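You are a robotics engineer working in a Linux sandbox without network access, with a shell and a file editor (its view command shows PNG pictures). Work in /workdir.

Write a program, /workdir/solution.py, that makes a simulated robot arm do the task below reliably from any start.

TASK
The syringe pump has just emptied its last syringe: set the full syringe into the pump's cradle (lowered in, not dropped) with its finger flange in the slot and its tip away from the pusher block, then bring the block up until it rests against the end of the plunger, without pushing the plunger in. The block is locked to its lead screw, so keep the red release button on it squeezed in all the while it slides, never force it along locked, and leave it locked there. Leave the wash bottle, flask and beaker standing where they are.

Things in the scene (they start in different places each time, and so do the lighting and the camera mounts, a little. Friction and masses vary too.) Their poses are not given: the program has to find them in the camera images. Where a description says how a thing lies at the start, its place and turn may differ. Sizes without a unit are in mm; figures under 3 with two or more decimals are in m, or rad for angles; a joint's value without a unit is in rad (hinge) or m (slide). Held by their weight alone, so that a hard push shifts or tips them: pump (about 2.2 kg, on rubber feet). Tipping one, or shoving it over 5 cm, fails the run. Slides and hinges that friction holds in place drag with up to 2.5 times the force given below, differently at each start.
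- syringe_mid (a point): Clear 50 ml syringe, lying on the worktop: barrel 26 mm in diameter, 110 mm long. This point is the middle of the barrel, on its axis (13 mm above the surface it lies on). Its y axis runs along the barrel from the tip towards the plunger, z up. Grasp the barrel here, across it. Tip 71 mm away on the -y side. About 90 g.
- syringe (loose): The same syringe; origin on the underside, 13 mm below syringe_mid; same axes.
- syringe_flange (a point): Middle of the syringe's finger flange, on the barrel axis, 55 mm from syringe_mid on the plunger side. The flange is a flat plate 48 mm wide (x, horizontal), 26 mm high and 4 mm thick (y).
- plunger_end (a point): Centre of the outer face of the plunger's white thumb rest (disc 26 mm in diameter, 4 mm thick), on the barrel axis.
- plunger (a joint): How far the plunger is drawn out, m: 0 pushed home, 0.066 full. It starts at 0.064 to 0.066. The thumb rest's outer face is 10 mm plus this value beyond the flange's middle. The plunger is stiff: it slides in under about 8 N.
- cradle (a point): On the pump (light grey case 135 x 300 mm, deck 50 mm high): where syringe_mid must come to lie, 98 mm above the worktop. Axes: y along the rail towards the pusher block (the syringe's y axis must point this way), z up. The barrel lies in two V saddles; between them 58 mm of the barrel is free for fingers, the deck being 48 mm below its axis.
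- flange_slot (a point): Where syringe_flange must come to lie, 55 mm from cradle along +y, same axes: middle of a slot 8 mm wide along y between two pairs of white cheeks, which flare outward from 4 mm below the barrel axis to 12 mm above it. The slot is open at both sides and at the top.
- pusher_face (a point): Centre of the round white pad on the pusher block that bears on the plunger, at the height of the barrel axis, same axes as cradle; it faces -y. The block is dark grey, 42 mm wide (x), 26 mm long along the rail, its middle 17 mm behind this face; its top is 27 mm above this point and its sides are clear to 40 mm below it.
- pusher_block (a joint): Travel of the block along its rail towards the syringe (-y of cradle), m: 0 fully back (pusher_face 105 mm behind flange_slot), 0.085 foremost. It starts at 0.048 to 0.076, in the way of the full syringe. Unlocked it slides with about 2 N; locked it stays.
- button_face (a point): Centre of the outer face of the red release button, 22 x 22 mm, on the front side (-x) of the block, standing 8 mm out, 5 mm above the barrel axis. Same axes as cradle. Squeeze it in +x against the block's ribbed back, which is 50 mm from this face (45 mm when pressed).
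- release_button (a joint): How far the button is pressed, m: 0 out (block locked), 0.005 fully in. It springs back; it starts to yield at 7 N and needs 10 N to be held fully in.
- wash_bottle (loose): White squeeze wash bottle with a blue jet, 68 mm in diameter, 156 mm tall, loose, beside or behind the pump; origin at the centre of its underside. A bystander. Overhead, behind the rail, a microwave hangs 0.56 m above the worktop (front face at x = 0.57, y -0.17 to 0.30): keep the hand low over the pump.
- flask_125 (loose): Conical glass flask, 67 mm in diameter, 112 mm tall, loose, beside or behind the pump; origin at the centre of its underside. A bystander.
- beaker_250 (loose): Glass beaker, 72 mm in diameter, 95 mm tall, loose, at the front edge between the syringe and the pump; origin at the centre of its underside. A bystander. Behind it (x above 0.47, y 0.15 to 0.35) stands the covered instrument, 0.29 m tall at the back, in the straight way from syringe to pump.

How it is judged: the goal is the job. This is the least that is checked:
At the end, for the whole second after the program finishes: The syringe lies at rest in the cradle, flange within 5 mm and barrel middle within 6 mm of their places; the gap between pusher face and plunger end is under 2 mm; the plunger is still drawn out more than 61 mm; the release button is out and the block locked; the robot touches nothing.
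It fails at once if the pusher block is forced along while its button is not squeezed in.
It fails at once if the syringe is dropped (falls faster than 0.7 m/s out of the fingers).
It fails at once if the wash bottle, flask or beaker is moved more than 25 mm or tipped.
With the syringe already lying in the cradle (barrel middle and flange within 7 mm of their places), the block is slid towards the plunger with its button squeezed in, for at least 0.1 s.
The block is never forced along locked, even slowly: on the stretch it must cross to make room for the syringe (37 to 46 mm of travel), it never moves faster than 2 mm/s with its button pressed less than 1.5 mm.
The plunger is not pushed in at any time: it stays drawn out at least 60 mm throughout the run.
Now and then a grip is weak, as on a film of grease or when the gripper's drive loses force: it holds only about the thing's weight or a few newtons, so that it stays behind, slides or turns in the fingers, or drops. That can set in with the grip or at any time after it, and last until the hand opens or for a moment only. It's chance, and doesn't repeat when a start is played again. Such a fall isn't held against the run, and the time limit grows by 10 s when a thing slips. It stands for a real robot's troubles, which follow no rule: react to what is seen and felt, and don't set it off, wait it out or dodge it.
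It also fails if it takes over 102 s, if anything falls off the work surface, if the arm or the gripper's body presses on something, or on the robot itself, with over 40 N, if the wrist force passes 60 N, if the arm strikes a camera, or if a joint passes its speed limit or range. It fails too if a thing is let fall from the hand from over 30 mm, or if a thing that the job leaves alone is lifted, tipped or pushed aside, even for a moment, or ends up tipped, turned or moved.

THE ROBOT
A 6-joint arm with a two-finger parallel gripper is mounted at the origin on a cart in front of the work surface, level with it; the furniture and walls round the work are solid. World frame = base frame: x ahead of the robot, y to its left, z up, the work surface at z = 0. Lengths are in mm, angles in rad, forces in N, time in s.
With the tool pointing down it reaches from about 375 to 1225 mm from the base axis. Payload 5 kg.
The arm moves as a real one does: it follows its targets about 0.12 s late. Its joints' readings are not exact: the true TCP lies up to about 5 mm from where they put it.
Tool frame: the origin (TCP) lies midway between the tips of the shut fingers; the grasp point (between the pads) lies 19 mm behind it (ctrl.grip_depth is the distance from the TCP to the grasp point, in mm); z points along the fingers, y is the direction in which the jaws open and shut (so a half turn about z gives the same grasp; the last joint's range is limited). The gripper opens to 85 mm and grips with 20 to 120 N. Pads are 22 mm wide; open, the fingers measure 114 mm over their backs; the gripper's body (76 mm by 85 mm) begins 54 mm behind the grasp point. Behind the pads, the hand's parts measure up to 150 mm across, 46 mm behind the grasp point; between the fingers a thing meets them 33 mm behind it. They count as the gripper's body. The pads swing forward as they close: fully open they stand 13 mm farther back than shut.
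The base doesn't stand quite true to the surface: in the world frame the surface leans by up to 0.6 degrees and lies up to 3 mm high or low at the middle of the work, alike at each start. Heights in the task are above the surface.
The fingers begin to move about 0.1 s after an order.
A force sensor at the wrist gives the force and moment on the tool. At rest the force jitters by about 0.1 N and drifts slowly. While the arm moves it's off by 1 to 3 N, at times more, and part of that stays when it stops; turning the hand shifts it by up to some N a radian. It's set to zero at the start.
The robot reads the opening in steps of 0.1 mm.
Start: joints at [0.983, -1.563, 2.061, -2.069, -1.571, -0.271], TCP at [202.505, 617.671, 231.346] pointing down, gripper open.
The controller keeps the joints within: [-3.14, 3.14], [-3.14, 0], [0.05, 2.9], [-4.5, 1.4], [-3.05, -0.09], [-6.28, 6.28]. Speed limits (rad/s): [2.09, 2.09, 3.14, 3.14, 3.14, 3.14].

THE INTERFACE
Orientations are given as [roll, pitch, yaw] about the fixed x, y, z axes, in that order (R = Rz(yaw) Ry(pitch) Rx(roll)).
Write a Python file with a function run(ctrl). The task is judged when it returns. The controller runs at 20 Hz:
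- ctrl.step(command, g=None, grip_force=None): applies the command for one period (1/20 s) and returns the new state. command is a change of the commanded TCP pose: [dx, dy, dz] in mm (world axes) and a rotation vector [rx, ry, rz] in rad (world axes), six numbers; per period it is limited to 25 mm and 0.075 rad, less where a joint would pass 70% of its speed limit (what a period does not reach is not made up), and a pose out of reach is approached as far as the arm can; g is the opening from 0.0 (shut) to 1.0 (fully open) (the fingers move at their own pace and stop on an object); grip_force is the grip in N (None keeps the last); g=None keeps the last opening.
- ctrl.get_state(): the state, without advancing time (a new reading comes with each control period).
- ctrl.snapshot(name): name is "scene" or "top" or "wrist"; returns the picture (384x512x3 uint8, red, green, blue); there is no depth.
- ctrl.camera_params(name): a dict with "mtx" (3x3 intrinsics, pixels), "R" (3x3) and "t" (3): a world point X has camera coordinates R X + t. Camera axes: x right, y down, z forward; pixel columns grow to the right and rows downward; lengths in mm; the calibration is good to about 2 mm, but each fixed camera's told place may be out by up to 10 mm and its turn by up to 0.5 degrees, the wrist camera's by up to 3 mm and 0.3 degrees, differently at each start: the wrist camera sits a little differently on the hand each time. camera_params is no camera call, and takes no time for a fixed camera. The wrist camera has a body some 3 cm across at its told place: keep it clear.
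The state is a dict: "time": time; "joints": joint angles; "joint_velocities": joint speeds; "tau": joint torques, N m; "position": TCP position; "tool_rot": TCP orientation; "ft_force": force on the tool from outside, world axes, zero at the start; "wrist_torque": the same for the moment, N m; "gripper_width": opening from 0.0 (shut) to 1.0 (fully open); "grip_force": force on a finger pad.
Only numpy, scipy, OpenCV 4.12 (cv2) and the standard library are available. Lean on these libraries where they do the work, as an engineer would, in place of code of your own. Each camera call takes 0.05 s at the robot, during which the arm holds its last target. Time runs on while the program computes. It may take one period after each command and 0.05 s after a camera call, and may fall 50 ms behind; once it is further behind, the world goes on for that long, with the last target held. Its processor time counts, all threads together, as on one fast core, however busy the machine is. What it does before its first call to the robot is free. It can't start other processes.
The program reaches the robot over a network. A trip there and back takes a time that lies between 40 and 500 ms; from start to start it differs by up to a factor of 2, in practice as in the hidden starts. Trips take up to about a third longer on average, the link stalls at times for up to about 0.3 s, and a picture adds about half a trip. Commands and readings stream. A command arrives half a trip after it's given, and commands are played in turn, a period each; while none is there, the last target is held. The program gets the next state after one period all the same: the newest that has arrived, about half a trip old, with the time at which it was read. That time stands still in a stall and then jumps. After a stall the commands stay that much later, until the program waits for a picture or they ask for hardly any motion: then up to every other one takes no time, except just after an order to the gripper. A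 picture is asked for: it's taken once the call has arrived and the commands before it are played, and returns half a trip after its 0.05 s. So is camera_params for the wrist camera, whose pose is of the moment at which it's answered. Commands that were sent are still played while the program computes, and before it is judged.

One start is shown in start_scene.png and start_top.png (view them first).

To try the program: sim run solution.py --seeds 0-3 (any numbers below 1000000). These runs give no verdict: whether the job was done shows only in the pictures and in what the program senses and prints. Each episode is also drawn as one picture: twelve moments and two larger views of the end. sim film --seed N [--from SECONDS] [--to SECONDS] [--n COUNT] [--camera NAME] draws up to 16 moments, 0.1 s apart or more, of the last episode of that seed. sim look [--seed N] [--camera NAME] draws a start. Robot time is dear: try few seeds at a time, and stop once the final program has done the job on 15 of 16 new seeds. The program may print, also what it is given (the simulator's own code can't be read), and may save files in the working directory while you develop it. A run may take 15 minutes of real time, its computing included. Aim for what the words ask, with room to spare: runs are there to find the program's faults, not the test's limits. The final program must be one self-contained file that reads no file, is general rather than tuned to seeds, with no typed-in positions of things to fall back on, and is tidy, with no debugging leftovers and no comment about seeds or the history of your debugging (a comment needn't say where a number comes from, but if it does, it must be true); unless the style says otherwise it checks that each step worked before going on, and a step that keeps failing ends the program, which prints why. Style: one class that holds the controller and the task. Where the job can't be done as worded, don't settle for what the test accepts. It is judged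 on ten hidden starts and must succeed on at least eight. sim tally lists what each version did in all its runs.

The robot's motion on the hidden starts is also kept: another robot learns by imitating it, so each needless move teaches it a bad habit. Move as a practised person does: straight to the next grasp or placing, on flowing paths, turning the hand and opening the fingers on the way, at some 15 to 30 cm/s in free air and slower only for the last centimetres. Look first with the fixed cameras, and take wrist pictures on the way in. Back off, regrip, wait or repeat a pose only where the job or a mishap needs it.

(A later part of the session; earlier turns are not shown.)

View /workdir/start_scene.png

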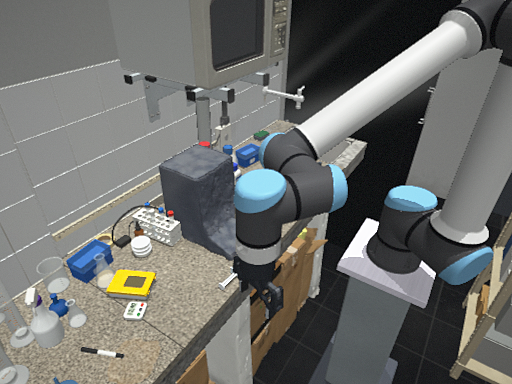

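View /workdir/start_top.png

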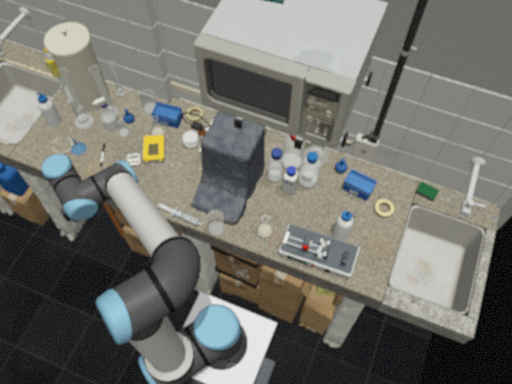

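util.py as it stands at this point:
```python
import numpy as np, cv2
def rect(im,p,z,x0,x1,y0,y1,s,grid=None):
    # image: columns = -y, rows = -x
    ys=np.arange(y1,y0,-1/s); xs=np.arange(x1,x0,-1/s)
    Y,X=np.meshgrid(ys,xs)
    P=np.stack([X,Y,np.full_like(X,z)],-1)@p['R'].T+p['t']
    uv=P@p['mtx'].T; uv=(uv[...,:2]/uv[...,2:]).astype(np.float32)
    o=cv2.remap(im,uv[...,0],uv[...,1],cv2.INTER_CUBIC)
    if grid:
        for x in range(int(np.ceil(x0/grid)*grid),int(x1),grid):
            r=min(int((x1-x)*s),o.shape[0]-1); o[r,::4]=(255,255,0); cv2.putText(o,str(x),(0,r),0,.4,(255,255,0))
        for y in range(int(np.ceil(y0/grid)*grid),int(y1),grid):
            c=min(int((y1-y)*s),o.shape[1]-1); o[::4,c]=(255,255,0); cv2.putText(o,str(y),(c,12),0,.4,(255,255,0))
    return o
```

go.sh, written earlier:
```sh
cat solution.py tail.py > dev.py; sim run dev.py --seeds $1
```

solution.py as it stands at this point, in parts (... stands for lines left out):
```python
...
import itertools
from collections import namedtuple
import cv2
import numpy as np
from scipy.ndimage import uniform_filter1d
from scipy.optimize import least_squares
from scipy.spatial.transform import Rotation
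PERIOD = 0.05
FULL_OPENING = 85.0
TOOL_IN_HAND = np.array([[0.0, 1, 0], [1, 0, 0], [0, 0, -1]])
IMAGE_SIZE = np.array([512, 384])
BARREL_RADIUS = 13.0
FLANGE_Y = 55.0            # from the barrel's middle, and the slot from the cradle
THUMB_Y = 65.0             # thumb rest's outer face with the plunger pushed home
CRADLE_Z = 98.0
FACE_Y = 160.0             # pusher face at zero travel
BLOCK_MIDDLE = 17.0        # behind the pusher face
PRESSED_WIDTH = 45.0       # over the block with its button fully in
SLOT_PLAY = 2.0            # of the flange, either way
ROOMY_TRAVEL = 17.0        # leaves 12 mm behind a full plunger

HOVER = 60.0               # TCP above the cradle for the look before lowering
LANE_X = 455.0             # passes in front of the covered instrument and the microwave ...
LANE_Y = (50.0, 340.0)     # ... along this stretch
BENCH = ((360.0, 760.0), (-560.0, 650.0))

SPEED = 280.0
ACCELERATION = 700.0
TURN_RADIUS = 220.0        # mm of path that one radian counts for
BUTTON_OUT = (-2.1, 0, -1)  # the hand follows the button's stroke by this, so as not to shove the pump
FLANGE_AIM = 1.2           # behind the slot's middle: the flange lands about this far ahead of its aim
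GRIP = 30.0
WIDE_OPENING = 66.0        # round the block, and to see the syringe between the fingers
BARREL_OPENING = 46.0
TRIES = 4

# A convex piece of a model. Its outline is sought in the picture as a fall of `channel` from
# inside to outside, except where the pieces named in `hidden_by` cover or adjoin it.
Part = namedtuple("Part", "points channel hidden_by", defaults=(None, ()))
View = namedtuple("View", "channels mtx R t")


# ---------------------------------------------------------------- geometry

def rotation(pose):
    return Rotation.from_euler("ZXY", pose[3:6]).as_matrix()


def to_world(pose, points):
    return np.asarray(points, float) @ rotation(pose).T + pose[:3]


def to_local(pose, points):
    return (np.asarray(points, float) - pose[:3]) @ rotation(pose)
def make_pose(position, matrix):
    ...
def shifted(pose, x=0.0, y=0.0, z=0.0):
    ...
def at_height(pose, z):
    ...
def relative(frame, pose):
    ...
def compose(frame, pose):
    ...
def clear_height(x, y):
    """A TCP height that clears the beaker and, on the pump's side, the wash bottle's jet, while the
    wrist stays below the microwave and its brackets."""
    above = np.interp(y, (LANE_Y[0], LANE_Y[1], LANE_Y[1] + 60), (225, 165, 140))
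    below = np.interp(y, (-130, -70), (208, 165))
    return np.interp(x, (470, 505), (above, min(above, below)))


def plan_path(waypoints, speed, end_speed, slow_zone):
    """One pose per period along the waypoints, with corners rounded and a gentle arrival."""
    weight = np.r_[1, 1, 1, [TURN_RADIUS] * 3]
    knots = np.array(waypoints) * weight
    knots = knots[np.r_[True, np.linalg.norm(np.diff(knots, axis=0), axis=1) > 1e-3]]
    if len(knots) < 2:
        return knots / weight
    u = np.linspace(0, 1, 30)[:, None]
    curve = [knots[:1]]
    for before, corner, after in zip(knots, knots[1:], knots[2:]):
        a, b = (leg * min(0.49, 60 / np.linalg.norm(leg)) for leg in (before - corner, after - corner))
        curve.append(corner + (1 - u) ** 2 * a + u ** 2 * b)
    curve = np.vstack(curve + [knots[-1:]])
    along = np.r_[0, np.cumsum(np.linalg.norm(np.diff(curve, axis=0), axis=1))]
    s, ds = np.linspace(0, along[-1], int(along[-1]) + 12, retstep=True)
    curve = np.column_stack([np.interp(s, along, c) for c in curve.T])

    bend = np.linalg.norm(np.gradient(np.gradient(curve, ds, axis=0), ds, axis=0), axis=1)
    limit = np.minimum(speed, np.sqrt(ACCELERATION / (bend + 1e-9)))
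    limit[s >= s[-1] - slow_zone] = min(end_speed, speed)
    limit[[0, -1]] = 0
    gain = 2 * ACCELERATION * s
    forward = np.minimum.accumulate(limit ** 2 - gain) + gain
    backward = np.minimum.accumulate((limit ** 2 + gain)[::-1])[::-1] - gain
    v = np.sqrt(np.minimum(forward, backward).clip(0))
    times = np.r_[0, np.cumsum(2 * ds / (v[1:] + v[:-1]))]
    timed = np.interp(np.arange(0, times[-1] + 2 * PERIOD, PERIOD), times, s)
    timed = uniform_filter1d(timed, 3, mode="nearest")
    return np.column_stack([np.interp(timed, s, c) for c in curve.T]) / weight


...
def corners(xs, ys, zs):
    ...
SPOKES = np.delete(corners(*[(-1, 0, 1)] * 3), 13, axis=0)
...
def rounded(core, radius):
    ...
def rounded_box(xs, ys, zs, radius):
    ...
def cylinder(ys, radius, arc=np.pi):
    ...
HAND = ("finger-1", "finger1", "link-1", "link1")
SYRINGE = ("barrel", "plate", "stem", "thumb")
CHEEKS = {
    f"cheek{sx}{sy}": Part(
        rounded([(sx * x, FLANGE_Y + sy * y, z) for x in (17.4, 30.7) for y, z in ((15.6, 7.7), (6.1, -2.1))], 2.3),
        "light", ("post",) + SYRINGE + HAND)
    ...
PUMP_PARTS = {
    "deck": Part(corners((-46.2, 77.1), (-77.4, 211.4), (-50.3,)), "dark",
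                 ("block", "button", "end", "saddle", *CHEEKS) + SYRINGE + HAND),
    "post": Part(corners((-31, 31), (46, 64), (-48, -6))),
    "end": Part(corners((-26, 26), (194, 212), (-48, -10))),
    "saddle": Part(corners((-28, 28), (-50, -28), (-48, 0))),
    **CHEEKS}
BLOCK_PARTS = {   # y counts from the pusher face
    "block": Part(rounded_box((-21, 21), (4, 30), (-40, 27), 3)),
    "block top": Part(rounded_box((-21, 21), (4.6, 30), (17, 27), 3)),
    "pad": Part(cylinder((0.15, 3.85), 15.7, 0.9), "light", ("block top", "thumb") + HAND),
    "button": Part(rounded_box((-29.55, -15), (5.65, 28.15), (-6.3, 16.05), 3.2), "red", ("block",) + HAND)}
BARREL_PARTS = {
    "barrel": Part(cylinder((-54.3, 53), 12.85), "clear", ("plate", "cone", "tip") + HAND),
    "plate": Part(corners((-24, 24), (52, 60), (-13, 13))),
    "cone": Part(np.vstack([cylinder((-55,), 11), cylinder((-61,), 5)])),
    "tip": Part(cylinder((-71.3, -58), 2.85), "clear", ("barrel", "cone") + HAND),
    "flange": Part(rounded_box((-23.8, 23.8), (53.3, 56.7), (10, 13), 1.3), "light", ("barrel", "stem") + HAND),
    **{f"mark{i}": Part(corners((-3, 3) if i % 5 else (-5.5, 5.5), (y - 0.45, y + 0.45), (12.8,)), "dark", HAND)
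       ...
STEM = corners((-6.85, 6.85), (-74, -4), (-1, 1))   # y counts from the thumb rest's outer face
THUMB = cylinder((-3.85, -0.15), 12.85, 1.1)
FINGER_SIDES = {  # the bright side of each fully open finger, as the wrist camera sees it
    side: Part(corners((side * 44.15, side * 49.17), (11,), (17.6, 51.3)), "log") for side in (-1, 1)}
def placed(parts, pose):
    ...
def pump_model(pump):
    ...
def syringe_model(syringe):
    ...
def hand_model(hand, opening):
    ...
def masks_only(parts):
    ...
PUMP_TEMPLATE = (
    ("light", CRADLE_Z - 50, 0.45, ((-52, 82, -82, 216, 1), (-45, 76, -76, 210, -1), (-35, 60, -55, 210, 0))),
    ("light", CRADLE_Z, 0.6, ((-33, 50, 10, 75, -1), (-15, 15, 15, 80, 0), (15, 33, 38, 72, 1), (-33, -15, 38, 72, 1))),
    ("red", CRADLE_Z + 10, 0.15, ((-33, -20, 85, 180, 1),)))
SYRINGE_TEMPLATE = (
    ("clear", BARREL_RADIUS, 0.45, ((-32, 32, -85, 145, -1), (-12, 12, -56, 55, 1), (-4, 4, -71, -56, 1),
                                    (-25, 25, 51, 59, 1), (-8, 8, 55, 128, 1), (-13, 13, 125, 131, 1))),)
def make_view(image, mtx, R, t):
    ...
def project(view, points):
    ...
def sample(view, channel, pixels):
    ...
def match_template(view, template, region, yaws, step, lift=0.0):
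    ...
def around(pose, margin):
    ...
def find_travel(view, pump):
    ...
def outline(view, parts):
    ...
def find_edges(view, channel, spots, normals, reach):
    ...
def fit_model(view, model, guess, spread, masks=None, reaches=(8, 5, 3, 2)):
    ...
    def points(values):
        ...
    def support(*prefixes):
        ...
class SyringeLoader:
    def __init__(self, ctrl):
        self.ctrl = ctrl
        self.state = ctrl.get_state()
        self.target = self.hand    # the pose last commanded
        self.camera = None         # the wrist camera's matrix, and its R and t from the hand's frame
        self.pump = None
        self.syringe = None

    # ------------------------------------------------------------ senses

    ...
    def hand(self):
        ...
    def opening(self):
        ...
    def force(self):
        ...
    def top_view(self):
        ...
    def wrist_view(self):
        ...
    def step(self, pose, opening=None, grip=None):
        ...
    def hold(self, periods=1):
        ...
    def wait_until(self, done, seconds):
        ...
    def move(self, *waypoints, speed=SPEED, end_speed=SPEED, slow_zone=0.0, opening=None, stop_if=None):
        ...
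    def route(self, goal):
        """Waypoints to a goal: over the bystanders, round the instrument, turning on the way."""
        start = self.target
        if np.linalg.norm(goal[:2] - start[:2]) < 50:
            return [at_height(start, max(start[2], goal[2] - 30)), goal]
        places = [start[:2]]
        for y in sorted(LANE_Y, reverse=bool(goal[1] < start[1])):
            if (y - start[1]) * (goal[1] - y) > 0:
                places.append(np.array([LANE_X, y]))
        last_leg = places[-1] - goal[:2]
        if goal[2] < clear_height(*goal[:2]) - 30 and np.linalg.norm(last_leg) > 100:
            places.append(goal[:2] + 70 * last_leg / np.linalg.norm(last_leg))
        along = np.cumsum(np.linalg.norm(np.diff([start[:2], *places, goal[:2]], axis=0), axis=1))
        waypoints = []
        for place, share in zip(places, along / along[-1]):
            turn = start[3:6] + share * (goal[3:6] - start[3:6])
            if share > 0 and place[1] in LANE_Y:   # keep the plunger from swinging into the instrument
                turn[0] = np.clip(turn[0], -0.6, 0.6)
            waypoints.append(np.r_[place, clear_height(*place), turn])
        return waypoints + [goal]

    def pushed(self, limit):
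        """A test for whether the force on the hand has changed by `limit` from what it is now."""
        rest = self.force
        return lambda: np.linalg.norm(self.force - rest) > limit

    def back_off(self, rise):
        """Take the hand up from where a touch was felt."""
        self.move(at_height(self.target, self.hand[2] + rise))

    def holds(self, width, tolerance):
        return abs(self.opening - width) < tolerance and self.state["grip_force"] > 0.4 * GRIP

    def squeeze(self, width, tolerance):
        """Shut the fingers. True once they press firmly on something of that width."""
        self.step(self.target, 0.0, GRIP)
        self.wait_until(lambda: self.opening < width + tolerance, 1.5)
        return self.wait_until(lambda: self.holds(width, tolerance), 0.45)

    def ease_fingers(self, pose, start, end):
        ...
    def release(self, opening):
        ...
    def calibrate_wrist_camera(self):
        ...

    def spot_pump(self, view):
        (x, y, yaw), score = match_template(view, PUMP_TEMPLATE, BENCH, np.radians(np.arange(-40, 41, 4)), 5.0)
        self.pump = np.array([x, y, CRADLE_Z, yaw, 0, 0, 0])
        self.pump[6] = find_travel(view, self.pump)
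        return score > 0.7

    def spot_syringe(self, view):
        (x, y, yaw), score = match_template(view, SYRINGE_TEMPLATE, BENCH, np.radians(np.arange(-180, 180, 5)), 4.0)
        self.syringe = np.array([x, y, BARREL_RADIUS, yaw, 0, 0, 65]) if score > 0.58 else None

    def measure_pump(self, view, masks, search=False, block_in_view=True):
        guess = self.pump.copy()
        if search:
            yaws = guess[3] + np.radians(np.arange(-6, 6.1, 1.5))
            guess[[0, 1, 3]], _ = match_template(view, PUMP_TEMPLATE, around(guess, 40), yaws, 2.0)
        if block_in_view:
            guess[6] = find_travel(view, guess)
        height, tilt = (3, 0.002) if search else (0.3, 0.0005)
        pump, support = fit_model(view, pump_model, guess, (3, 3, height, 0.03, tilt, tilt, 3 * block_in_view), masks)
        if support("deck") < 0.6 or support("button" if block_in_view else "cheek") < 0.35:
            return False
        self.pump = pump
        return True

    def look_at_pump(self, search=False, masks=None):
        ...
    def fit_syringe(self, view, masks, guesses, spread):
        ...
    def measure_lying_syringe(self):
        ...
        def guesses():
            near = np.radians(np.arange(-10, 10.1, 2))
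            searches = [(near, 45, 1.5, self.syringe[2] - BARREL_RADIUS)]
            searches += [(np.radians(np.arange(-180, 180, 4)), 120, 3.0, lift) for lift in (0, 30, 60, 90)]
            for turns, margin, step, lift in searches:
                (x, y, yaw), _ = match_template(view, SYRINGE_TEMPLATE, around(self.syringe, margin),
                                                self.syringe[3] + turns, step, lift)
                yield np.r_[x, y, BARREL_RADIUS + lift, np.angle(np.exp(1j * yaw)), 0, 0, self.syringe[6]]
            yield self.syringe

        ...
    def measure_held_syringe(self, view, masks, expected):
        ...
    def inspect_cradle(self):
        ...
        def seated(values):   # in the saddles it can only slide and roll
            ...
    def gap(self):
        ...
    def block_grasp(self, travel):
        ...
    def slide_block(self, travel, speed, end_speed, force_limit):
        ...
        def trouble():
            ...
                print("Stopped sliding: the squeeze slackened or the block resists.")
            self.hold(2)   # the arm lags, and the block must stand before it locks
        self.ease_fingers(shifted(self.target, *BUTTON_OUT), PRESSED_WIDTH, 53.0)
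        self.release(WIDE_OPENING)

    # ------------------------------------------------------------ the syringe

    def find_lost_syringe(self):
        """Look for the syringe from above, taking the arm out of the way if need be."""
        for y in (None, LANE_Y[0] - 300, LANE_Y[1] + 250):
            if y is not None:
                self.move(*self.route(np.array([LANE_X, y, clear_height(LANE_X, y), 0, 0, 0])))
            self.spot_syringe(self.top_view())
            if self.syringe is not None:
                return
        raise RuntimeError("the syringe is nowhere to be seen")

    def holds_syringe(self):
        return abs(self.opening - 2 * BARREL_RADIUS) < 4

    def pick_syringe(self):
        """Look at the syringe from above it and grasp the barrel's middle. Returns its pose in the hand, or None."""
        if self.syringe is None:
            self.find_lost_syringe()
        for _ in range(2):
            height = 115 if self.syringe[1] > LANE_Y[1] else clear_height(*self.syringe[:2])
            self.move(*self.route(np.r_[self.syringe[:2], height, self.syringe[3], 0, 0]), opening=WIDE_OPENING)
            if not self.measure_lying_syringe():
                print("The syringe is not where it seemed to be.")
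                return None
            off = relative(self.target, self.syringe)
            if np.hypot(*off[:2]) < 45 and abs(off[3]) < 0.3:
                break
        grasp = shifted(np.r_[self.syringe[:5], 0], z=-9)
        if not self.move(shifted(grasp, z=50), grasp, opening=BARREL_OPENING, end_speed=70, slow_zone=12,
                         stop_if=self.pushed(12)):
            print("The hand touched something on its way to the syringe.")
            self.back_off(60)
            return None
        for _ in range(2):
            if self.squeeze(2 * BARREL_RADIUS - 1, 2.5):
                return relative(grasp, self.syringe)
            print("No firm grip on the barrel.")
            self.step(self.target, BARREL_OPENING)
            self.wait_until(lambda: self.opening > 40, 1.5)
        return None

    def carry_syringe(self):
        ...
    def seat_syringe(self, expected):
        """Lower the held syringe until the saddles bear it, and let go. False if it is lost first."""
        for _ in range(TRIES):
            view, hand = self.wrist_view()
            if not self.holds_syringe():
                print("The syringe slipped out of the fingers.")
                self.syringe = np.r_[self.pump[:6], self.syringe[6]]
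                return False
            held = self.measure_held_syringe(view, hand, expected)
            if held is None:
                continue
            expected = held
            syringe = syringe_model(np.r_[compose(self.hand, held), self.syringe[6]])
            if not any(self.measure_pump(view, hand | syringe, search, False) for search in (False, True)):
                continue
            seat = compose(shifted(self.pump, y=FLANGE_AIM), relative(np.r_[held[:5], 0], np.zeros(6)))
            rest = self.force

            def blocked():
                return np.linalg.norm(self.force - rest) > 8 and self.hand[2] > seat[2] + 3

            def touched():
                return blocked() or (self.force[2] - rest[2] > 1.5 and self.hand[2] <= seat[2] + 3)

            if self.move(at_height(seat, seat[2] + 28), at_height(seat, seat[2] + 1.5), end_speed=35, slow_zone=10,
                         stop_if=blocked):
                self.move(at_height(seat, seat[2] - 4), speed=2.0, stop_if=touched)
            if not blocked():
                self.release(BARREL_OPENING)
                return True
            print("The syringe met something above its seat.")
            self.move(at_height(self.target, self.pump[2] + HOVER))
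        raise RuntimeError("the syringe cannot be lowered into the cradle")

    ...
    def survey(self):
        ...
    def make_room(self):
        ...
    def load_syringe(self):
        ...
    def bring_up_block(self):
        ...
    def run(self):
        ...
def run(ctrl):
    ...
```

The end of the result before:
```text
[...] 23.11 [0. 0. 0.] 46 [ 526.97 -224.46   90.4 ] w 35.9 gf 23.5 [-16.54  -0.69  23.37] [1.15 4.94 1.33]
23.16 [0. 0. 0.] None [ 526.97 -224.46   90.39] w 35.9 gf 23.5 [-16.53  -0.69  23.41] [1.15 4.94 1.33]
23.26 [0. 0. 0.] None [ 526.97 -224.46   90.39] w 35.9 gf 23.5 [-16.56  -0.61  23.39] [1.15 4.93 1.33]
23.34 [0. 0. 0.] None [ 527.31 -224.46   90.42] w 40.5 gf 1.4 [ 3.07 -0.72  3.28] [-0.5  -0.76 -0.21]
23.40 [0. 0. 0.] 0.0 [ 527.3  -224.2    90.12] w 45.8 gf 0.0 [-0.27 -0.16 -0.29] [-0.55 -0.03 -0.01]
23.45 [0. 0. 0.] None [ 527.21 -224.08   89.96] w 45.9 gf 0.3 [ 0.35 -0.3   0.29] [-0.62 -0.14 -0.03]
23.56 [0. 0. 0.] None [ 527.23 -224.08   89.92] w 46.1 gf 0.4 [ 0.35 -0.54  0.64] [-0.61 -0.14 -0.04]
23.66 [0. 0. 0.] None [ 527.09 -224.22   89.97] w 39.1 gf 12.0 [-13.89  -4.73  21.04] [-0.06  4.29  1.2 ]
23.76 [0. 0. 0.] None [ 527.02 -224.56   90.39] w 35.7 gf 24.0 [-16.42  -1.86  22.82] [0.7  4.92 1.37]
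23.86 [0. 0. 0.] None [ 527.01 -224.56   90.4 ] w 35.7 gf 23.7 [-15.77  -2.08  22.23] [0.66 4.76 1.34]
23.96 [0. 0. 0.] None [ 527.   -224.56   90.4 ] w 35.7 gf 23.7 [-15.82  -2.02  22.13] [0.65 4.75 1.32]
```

```bash
cd /workdir; mkdir -p looks; time (for s in 23 $(seq 100 219); do f=$(sim look --seed $s --camera top | awk '{print $2}'); mv $f looks/$s.png; done)
cat > t_dist.py <<'E'
import pickle,glob
from solution import *
np.set_printoptions(precision=2,suppress=True,legacy='1.25')
o=pickle.load(open(sorted(glob.glob('d/r_*'))[0],'rb')); p=o['params']['top']; ref=o['pics'][0][1]
g=lambda im:cv2.GaussianBlur(cv2.cvtColor(im,cv2.COLOR_RGB2GRAY),(0,0),1).astype(np.float32)
m=np.zeros((384,512),np.uint8); m[100:215,130:400]=1; m[185:,130:200]=0
S=SyringeLoader.__new__(SyringeLoader); S.spot_syringe(make_view(ref,p['mtx'],p['R'],p['t'])); off=np.array([485.6,479.9])-S.syringe[:2]
out=[]
for f in glob.glob('looks/*.png'):
    im=cv2.imread(f)[...,::-1].copy(); sh,_=cv2.phaseCorrelate(g(ref)[90:230,120:420],g(im)[90:230,120:420],cv2.createHanningWindow((300,140),cv2.CV_32F))
    W=np.float32([[1,0,sh[0]],[0,1,sh[1]]]); _,W=cv2.findTransformECC(g(ref),g(im),W,cv2.MOTION_AFFINE,(3,60,1e-5),m)
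    al=cv2.warpAffine(im,W,(512,384),flags=cv2.INTER_LINEAR|cv2.WARP_INVERSE_MAP); v=make_view(al,p['mtx'],p['R'],p['t'])
    (x,y,yaw),sc=match_template(v,SYRINGE_TEMPLATE,BENCH,np.radians(np.arange(-180,180,5)),4.0); ok=S.spot_pump(v)
    out.append([int(f[6:-4]),x+off[0],y+off[1],np.degrees(yaw),sc,*S.pump[[0,1]],np.degrees(S.pump[3]),ok])
out=np.array(out); np.save('dist.npy',out); print(out.min(0),out.max(0)); print(out[np.argsort(out[:,2])][:22])
E
python3 t_dist.py
```

View /workdir/pics/part_2_23.png

```text
[  23.    409.6   319.9  -155.      0.59  420.   -410.     -4.      1.  ] [ 219.   549.6  559.9  130.     0.8  580.  -195.    16.     1. ]
[[  23.    437.6   319.9   -10.      0.75  515.   -405.      0.      1.  ]
 [ 131.    417.6   343.9     5.      0.71  460.   -285.      0.      1.  ]
 [ 212.    429.6   343.9     0.      0.8   560.   -320.      8.      1.  ]
 [ 205.    433.6   351.9   -10.      0.78  435.   -340.      0.      1.  ]
 [ 171.    425.6   351.9   -15.      0.74  465.   -255.      0.      1.  ]
 [ 209.    429.6   359.9   -25.      0.74  450.   -285.     -4.      1.  ]
 [ 183.    441.6   363.9    -5.      0.77  460.   -250.      0.      1.  ]
 [ 218.    441.6   367.9   -30.      0.77  490.   -315.      8.      1.  ]
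 [ 195.    413.6   379.9   -10.      0.77  525.   -305.      0.      1.  ]
 [ 116.    433.6   379.9   -10.      0.75  470.   -335.     12.      1.  ]
 [ 107.    417.6   387.9    -5.      0.74  470.   -220.      8.      1.  ]
 [ 186.    425.6   387.9     0.      0.76  510.   -330.      8.      1.  ]
 [ 119.    441.6   395.9   -45.      0.74  480.   -250.     12.      1.  ]
 [ 125.    449.6   395.9   -65.      0.76  450.   -250.      0.      1.  ]
 [ 185.    433.6   395.9   -40.      0.74  515.   -385.      4.      1.  ]
 [ 110.    441.6   395.9   -40.      0.77  515.   -365.      4.      1.  ]
 [ 137.    457.6   399.9   -15.      0.78  490.   -305.      8.      1.  ]
 [ 120.    409.6   403.9   -10.      0.75  500.   -370.      8.      1.  ]
 [ 106.    457.6   407.9   -45.      0.75  495.   -260.      4.      1.  ]
 [ 134.    425.6   407.9   -20.      0.77  480.   -320.      8.      1.  ]
 [ 129.    461.6   407.9   -35.      0.74  495.   -405.     12.      1.  ]
 [ 138.    449.6   407.9   -50.      0.76  455.   -200.      0.      1.  ]]

real	5m57.481s
user	0m3.661s
sys	0m0.973s
```

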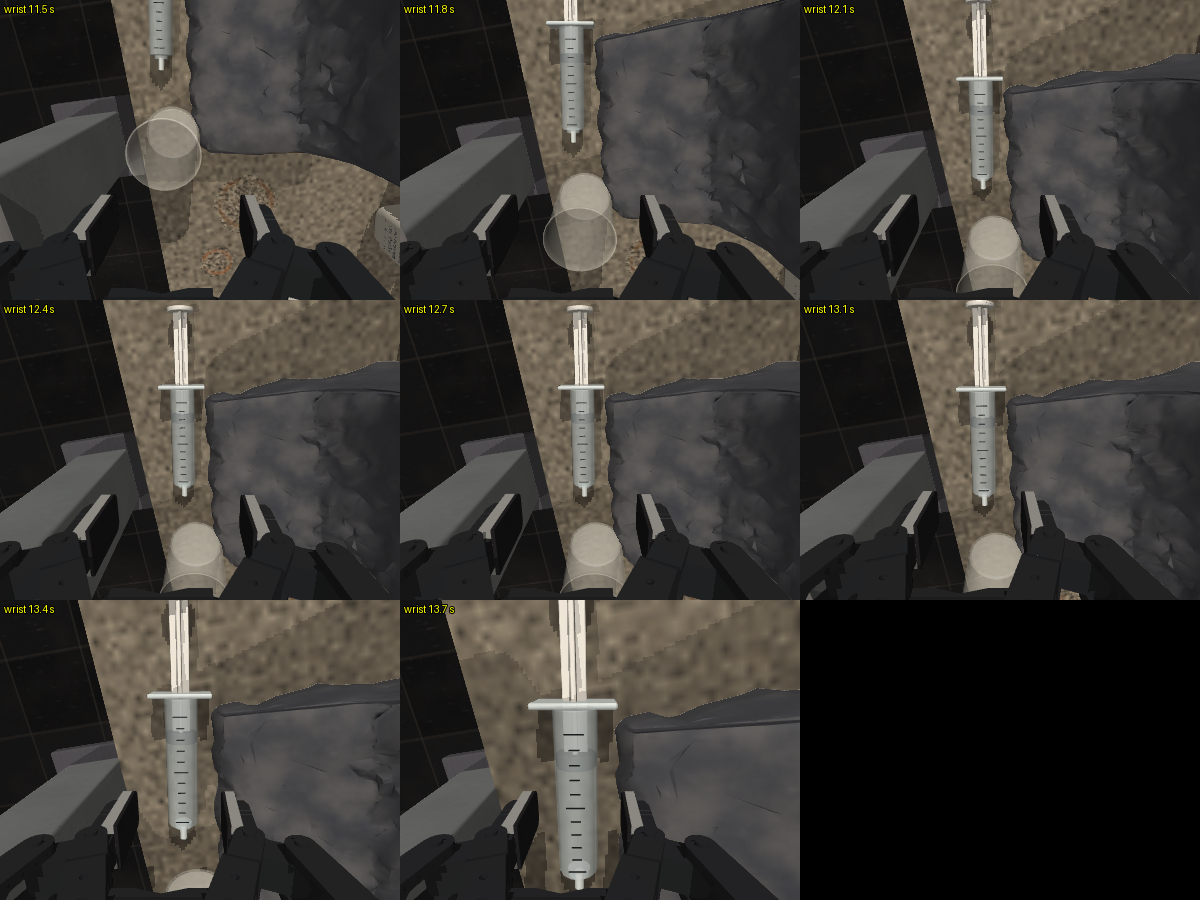

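```bash
cd /workdir; (cat solution.py; cat <<'E'

import pickle
def run(ctrl):
    np.set_printoptions(precision=1,suppress=True,legacy='1.25')
    T=SyringeLoader(ctrl); T.calibrate_wrist_camera(); P=lambda x,y,z:np.array([x,y,z,0,0,0.])
    pics=[]
    def pic():
        T.hold(2); im=ctrl.snapshot('wrist'); v,_=T.wrist_view(); pics.append((im,dict(mtx=v.mtx,R=v.R,t=v.t)))
    T.move(P(440,400,160),P(440,320,115)); pic(); T.move(P(480,290,115)); pic()
    pickle.dump(pics,open('d/inst.pkl','wb'))
    T.step(T.target,0,20)
    def probe(a,b,via=True):
        T.move(*([at_height(T.target,max(T.target[2],70)),at_height(a,max(70,a[2]))] if via else []),a,speed=150); T.hold(5); r=T.force
        ok=T.move(b,speed=6,stop_if=T.pushed(2)); print(a[:3],'->',T.hand[:3],'hit' if not ok else 'none',T.force-r); T.move(a,speed=80)
    probe(P(478,320,50),P(478,320,15))
    probe(P(445,320,8),P(475,320,8))
    probe(P(445,320,22),P(475,320,22),False)
    probe(P(445,345,8),P(475,345,8),False)
    probe(P(485,385,8),P(485,345,8))
    probe(P(505,335,75),P(505,335,25))
E
) > probe2.py; sim run probe2.py --seeds 4
python3 - <<'E'
import numpy as np,cv2,pickle
from util import rect
d=np.load('dist.npy'); bad=d[(d[:,4]<.68)|(d[:,3]>35)|(d[:,3]<-80)]; print(bad.round(2))
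cv2.imwrite('a.png',np.hstack([cv2.resize(cv2.imread(f'looks/{int(s)}.png')[140:280,110:270],None,fx=2.5,fy=2.5,interpolation=2) for s in bad[:5,0]]))
p=pickle.load(open('d/inst.pkl','rb'))
cv2.imwrite('b.png',np.vstack([np.hstack([rect(*q,z,400,560,180,400,4,10) for z in (0,30)]) for q in p])[...,::-1])
E
```

View /workdir/a.png

View /workdir/b.png

```text
seed 4: ran (32.06 s)
  peaks (forces smoothed over 0.04 s; joint_speed as a share of its limit): {'wrist_N': 55.25, 'joint_speed': 0.23}
  printed:
    [478. 320.  50.] -> [478.  320.   40.3] hit [-2.9 -1.4  8.8]
    [445. 320.   8.] -> [458.9 320.    7.9] hit [-5.2 -0.2  4.8]
    [445. 320.  22.] -> [459.3 320.   21.9] hit [-8.  -1.   7.2]
    [445. 345.   8.] -> [459. 345.   8.] hit [-2.9 -0.2  1.4]
    [485. 385.   8.] -> [485.3 384.3   8.3] hit [-0.2  1.7 -1.2]
    [505. 335.  75.] -> [505.  335.   44.3] hit [-2.3 -0.1  3.1]
seed 4 drawn, picture: /workdir/pics/film_36_4.png
1 run
[[ 109.    481.6   435.9    30.      0.67  480.   -295.      0.      1.  ]
 [ 196.    529.6   431.9    40.      0.75  485.   -380.     12.      1.  ]
 [ 165.    469.6   475.9  -155.      0.63  515.   -230.     12.      1.  ]
 [ 214.    529.6   443.9    40.      0.78  495.   -275.      0.      1.  ]
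 [ 115.    429.6   479.9   -20.      0.65  495.   -385.     12.      1.  ]
 [ 182.    549.6   427.9    40.      0.79  480.   -335.      0.      1.  ]
 [ 100.    513.6   559.9   130.      0.59  435.   -390.     -4.      1.  ]
 [ 122.    441.6   447.9   -10.      0.68  475.   -300.     -4.      1.  ]
 [ 140.    513.6   427.9    45.      0.76  445.   -295.      0.      1.  ]]
```

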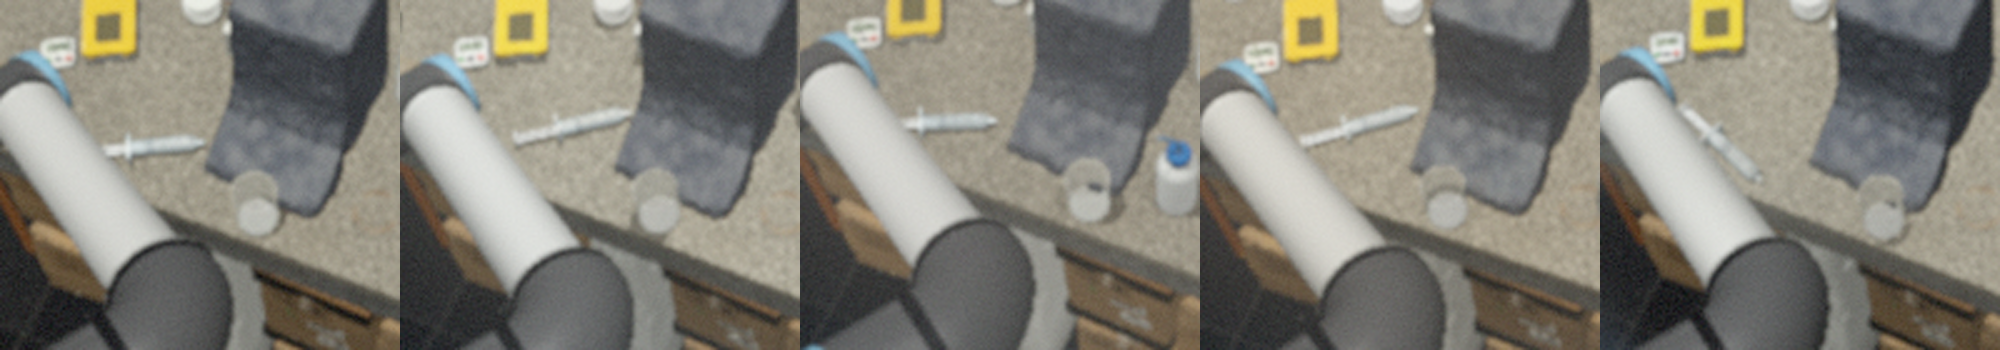

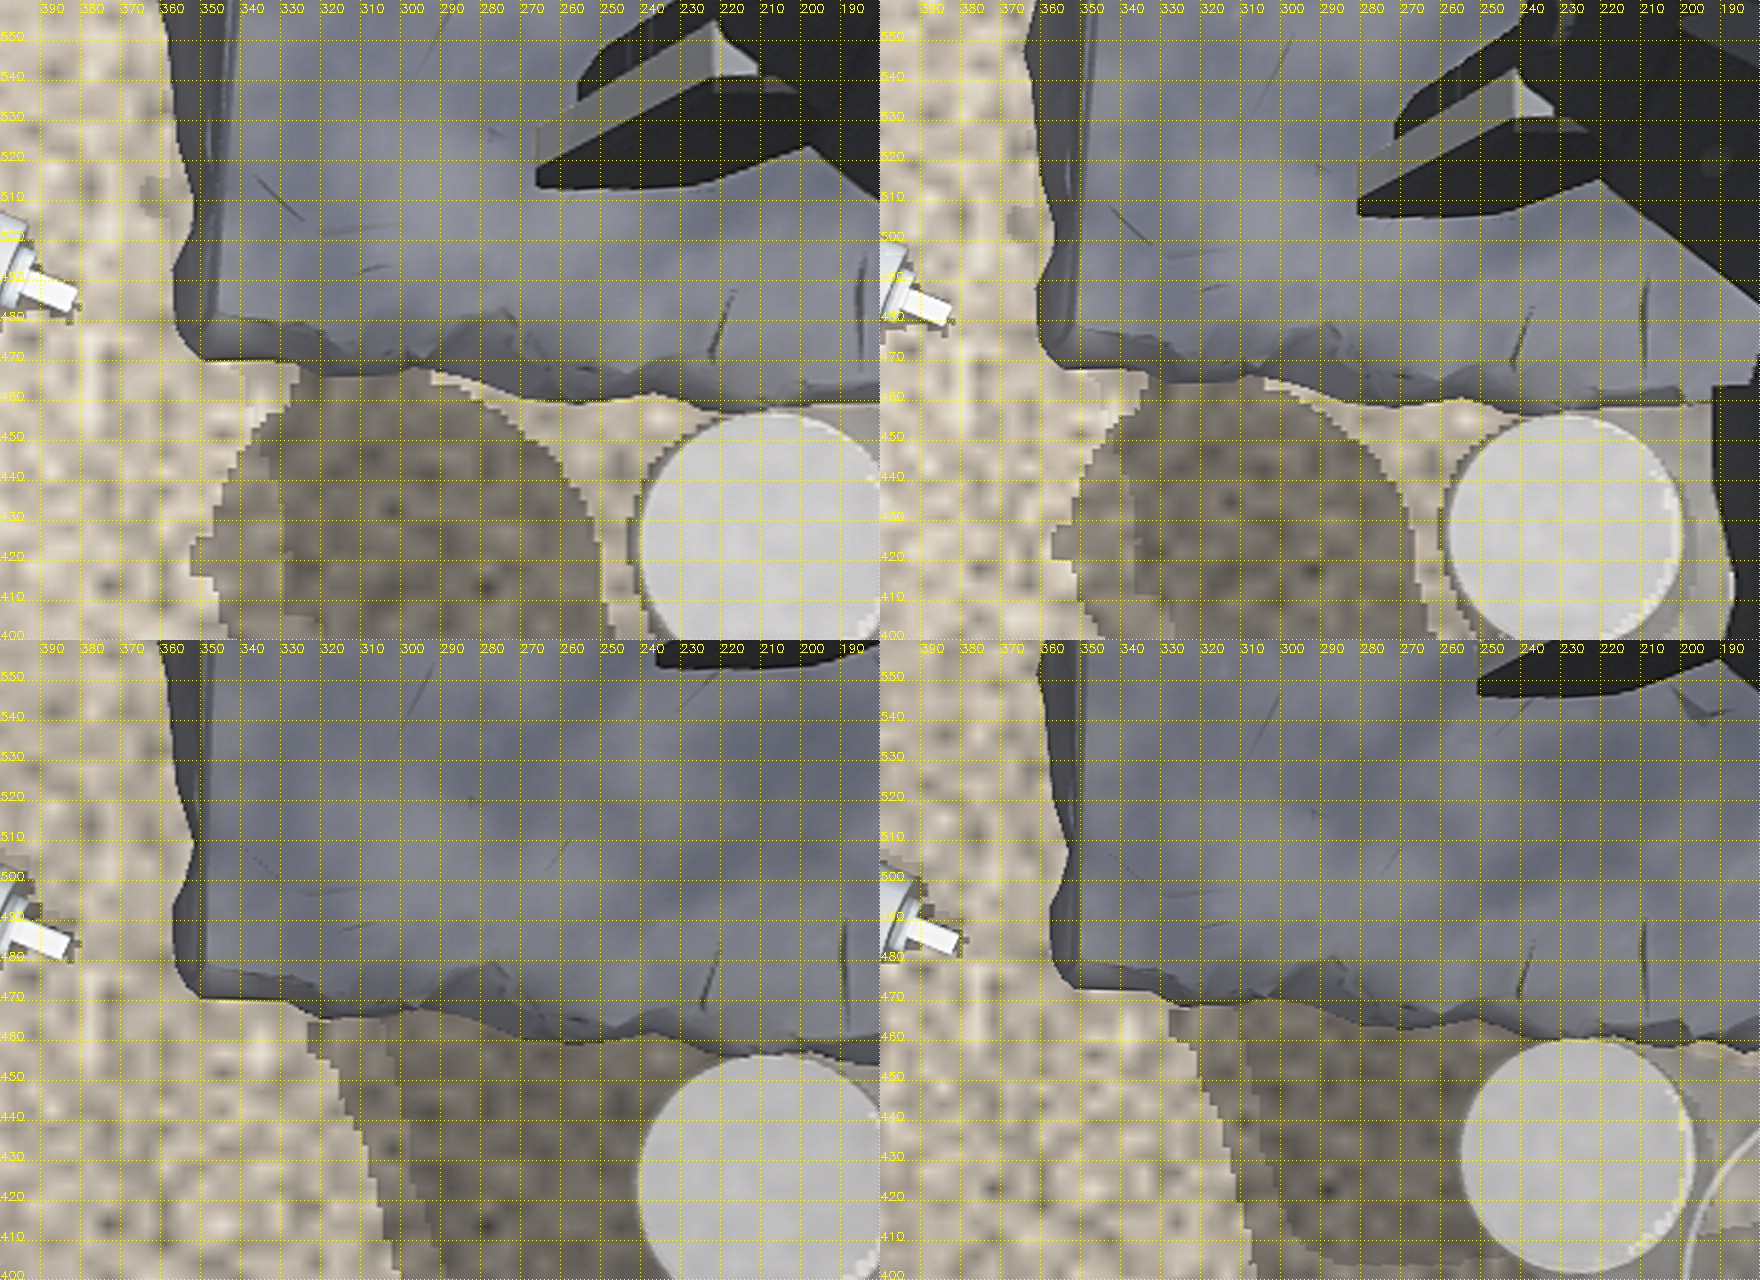

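```bash
cd /workdir; python3 - <<'E'
s=open('solution.py').read()
def R(a,b):
    global s
    assert a in s,a
    s=s.replace(a,b)
R('''BENCH = ((''','''INSTRUMENT = ((465.0, 800.0), (145.0, 360.0))   # the fixed instrument's footprint
SADDLES = (((-28.0, 28.0), (-50.0, -29.0)), ((-33.0, 33.0), (29.0, 75.0)))   # from the cradle
BENCH = ((''')
R("BARREL_OPENING = 46.0\n","BARREL_OPENING = 33.0\nPAD = (7.6, 22.0)          # a fingertip's thickness and width\n")
R('''def plan_path(''','''def distance_to_rectangle(points, rectangle):
    """How far the nearest point lies outside a rectangle in plan view; negative inside it."""
    low, high = np.transpose(rectangle)
    return np.maximum(low - points[:, :2], points[:, :2] - high).max(axis=1).min()


def plan_path(''')
R('''            if (y - start[1]) * (goal[1] - y) > 0:
                places.append(np.array([LANE_X, y]))
''','''            if min(start[1], goal[1]) + 40 < y < max(start[1], goal[1]) - 40:
                straight = start[0] + (goal[0] - start[0]) * (y - start[1]) / (goal[1] - start[1])
                places.append(np.array([min(LANE_X, straight), y]))
''')
R('''    def holds(self, width, tolerance):
        return abs(self.opening - width) < tolerance and self.state["grip_force"] > 0.4 * GRIP''','''    def holds(self, width, tolerance, grip=0.4 * GRIP):
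        return abs(self.opening - width) < tolerance and self.state["grip_force"] > grip''')
R("lambda: self.holds(width, tolerance), 0.45)","lambda: self.holds(width, tolerance, 0.7 * GRIP), 0.6)")
R("self.wait_until(lambda: self.opening < width + tolerance, 1.5)","self.wait_until(lambda: self.opening < width + tolerance, 1.2)")
a=s.index("    def spot_syringe"); b=s.index("    def measure_pump")
s=s[:a]+'''    def spot_syringe(self, view):
        """Keep the best sighting so far. In doubt, the plunger points the way that needs less turning."""
        for middle, handicap in ((0, 0.0), (180, 0.05)):
            yaws = np.radians(middle + np.arange(-90, 90, 5))
            (x, y, yaw), score = match_template(view, SYRINGE_TEMPLATE, BENCH, yaws, 4.0)
            if score - handicap > self.sighting[0]:
                self.sighting = score - handicap, np.array([x, y, BARREL_RADIUS, wrapped(yaw), 0, 0, 65])

'''+s[b:]
R("np.angle(np.exp(1j * yaw)), 0, 0, self","wrapped(yaw), 0, 0, self")
R('''def to_world(''','''def wrapped(angle):
    return (angle + np.pi) % (2 * np.pi) - np.pi


def to_world(''')
R("        self.syringe = None\n\n    # ---","        self.syringe = None\n        self.sighting = 0.0, None  # the syringe in the top camera: score and pose\n\n    # ---")
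a=s.index("    def find_lost_syringe"); b=s.index("    def holds_syringe")
s=s[:a]+'''    def find_syringe(self):
        """Use the top camera's sighting. If the arm may have hidden the syringe, look again, and if
        need be take the arm out of the way."""
        for y in (None, LANE_Y[1] + 250, LANE_Y[0] - 450):
            if y is not None:
                self.move(*self.route(np.array([LANE_X, y, clear_height(LANE_X, y), 0, 0, 0])))
            if self.sighting[0] < 0.7:
                self.spot_syringe(self.top_view())
            if self.sighting[0] > 0.56:
                self.syringe, self.sighting = self.sighting[1], (0.0, None)
                return
        raise RuntimeError("the syringe is nowhere to be seen")

    def barrel_grasp(self):
        """The hand at the barrel's middle, or as near it as leaves the fingertips room."""
        outer = BARREL_OPENING / 2 + PAD[0]
        tips = corners((-outer, -BARREL_RADIUS, BARREL_RADIUS, outer), np.linspace(-0.5, 0.5, 9) * PAD[1], (0,))

        def grasp(shift):
            return shifted(np.r_[self.syringe[:5], 0], *shift, -8)

        def merit(shift):
            points = to_world(grasp(shift), tips)
            room = min(distance_to_rectangle(points, INSTRUMENT),
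                       *(distance_to_rectangle(to_local(self.pump, points), saddle) for saddle in SADDLES))
            return min(room, 3) - 0.3 * abs(shift[0]) - 0.03 * abs(shift[1])

        return grasp(max(itertools.product((-1.5, 0, 1.5), range(-12, 13, 4)), key=merit))

'''+s[b:]
R("self.find_lost_syringe()","self.find_syringe()")
R("115 if self.syringe[1] > LANE_Y[1] else","120 if self.syringe[1] > LANE_Y[1] - 50 else")
R("        grasp = shifted(np.r_[self.syringe[:5], 0], z=-9)\n","        grasp = self.barrel_grasp()\n")
R("self.move(shifted(grasp, z=50), grasp, opening=BARREL_OPENING","self.move(shifted(grasp, z=85), grasp, opening=BARREL_OPENING")
R("                return relative(grasp, self.syringe)","                return relative(grasp, self.syringe) * (0, 1, 1, 0, 0, 1)   # the jaws centre and align it")
R("lambda: self.opening > 40, 1.5","lambda: self.opening > BARREL_OPENING - 2, 1.5")
R("                self.release(BARREL_OPENING)\n                return True","                self.release(BARREL_OPENING + 12)\n                return True")
R('''            rest = self.force

            def blocked''','''            seat[2] += max(0.0, 24 * abs(np.sin(held[5])) - 3)   # rolled, the flange lands on a corner
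            rest = self.force

            def blocked''')
open('solution.py','w').write(s)
E
awk 'length>120' solution.py; sh go.sh 23,183,125,165,100,218 | grep -v drawn,
```

```text
seed 23: ran (28.12 s, 0.47 s of it while the program computed)
  peaks (forces smoothed over 0.04 s; joint_speed as a share of its limit): {'wrist_N': 13.03, 'joint_speed': 0.36}
  printed:
    Done: the block rests against the plunger, which is drawn out 65.7 mm.
    log d/r_1799224637162.pkl t 26.775
seed 183: ran (26.29 s, 0.38 s of it while the program computed)
  peaks (forces smoothed over 0.04 s; joint_speed as a share of its limit): {'wrist_N': 11.1, 'joint_speed': 0.35}
  printed:
    Done: the block rests against the plunger, which is drawn out 65.7 mm.
    log d/r_1799224636710.pkl t 24.95
seed 125: ran (26.98 s, 0.38 s of it while the program computed)
  peaks (forces smoothed over 0.04 s; joint_speed as a share of its limit): {'wrist_N': 11.0, 'joint_speed': 0.38}
  printed:
    Done: the block rests against the plunger, which is drawn out 65.8 mm.
    log d/r_1799224636065.pkl t 25.65
seed 165: ran (27.05 s, 0.32 s of it while the program computed)
  peaks (forces smoothed over 0.04 s; joint_speed as a share of its limit): {'wrist_N': 11.9, 'joint_speed': 0.34}
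  printed:
    Done: the block rests against the plunger, which is drawn out 64.5 mm.
    log d/r_1799224638007.pkl t 25.7
seed 100: ran (29.42 s, 0.49 s of it while the program computed)
  peaks (forces smoothed over 0.04 s; joint_speed as a share of its limit): {'wrist_N': 12.8, 'joint_speed': 0.41}
  printed:
    Done: the block rests against the plunger, which is drawn out 65.5 mm.
    log d/r_1799224677102.pkl t 28.075
seed 218: ran (26.57 s, 0.36 s of it while the program computed)
  peaks (forces smoothed over 0.04 s; joint_speed as a share of its limit): {'wrist_N': 10.91, 'joint_speed': 0.36}
  printed:
    Done: the block rests against the plunger, which is drawn out 64.7 mm.
    log d/r_1799224670767.pkl t 25.2333
6 run
```

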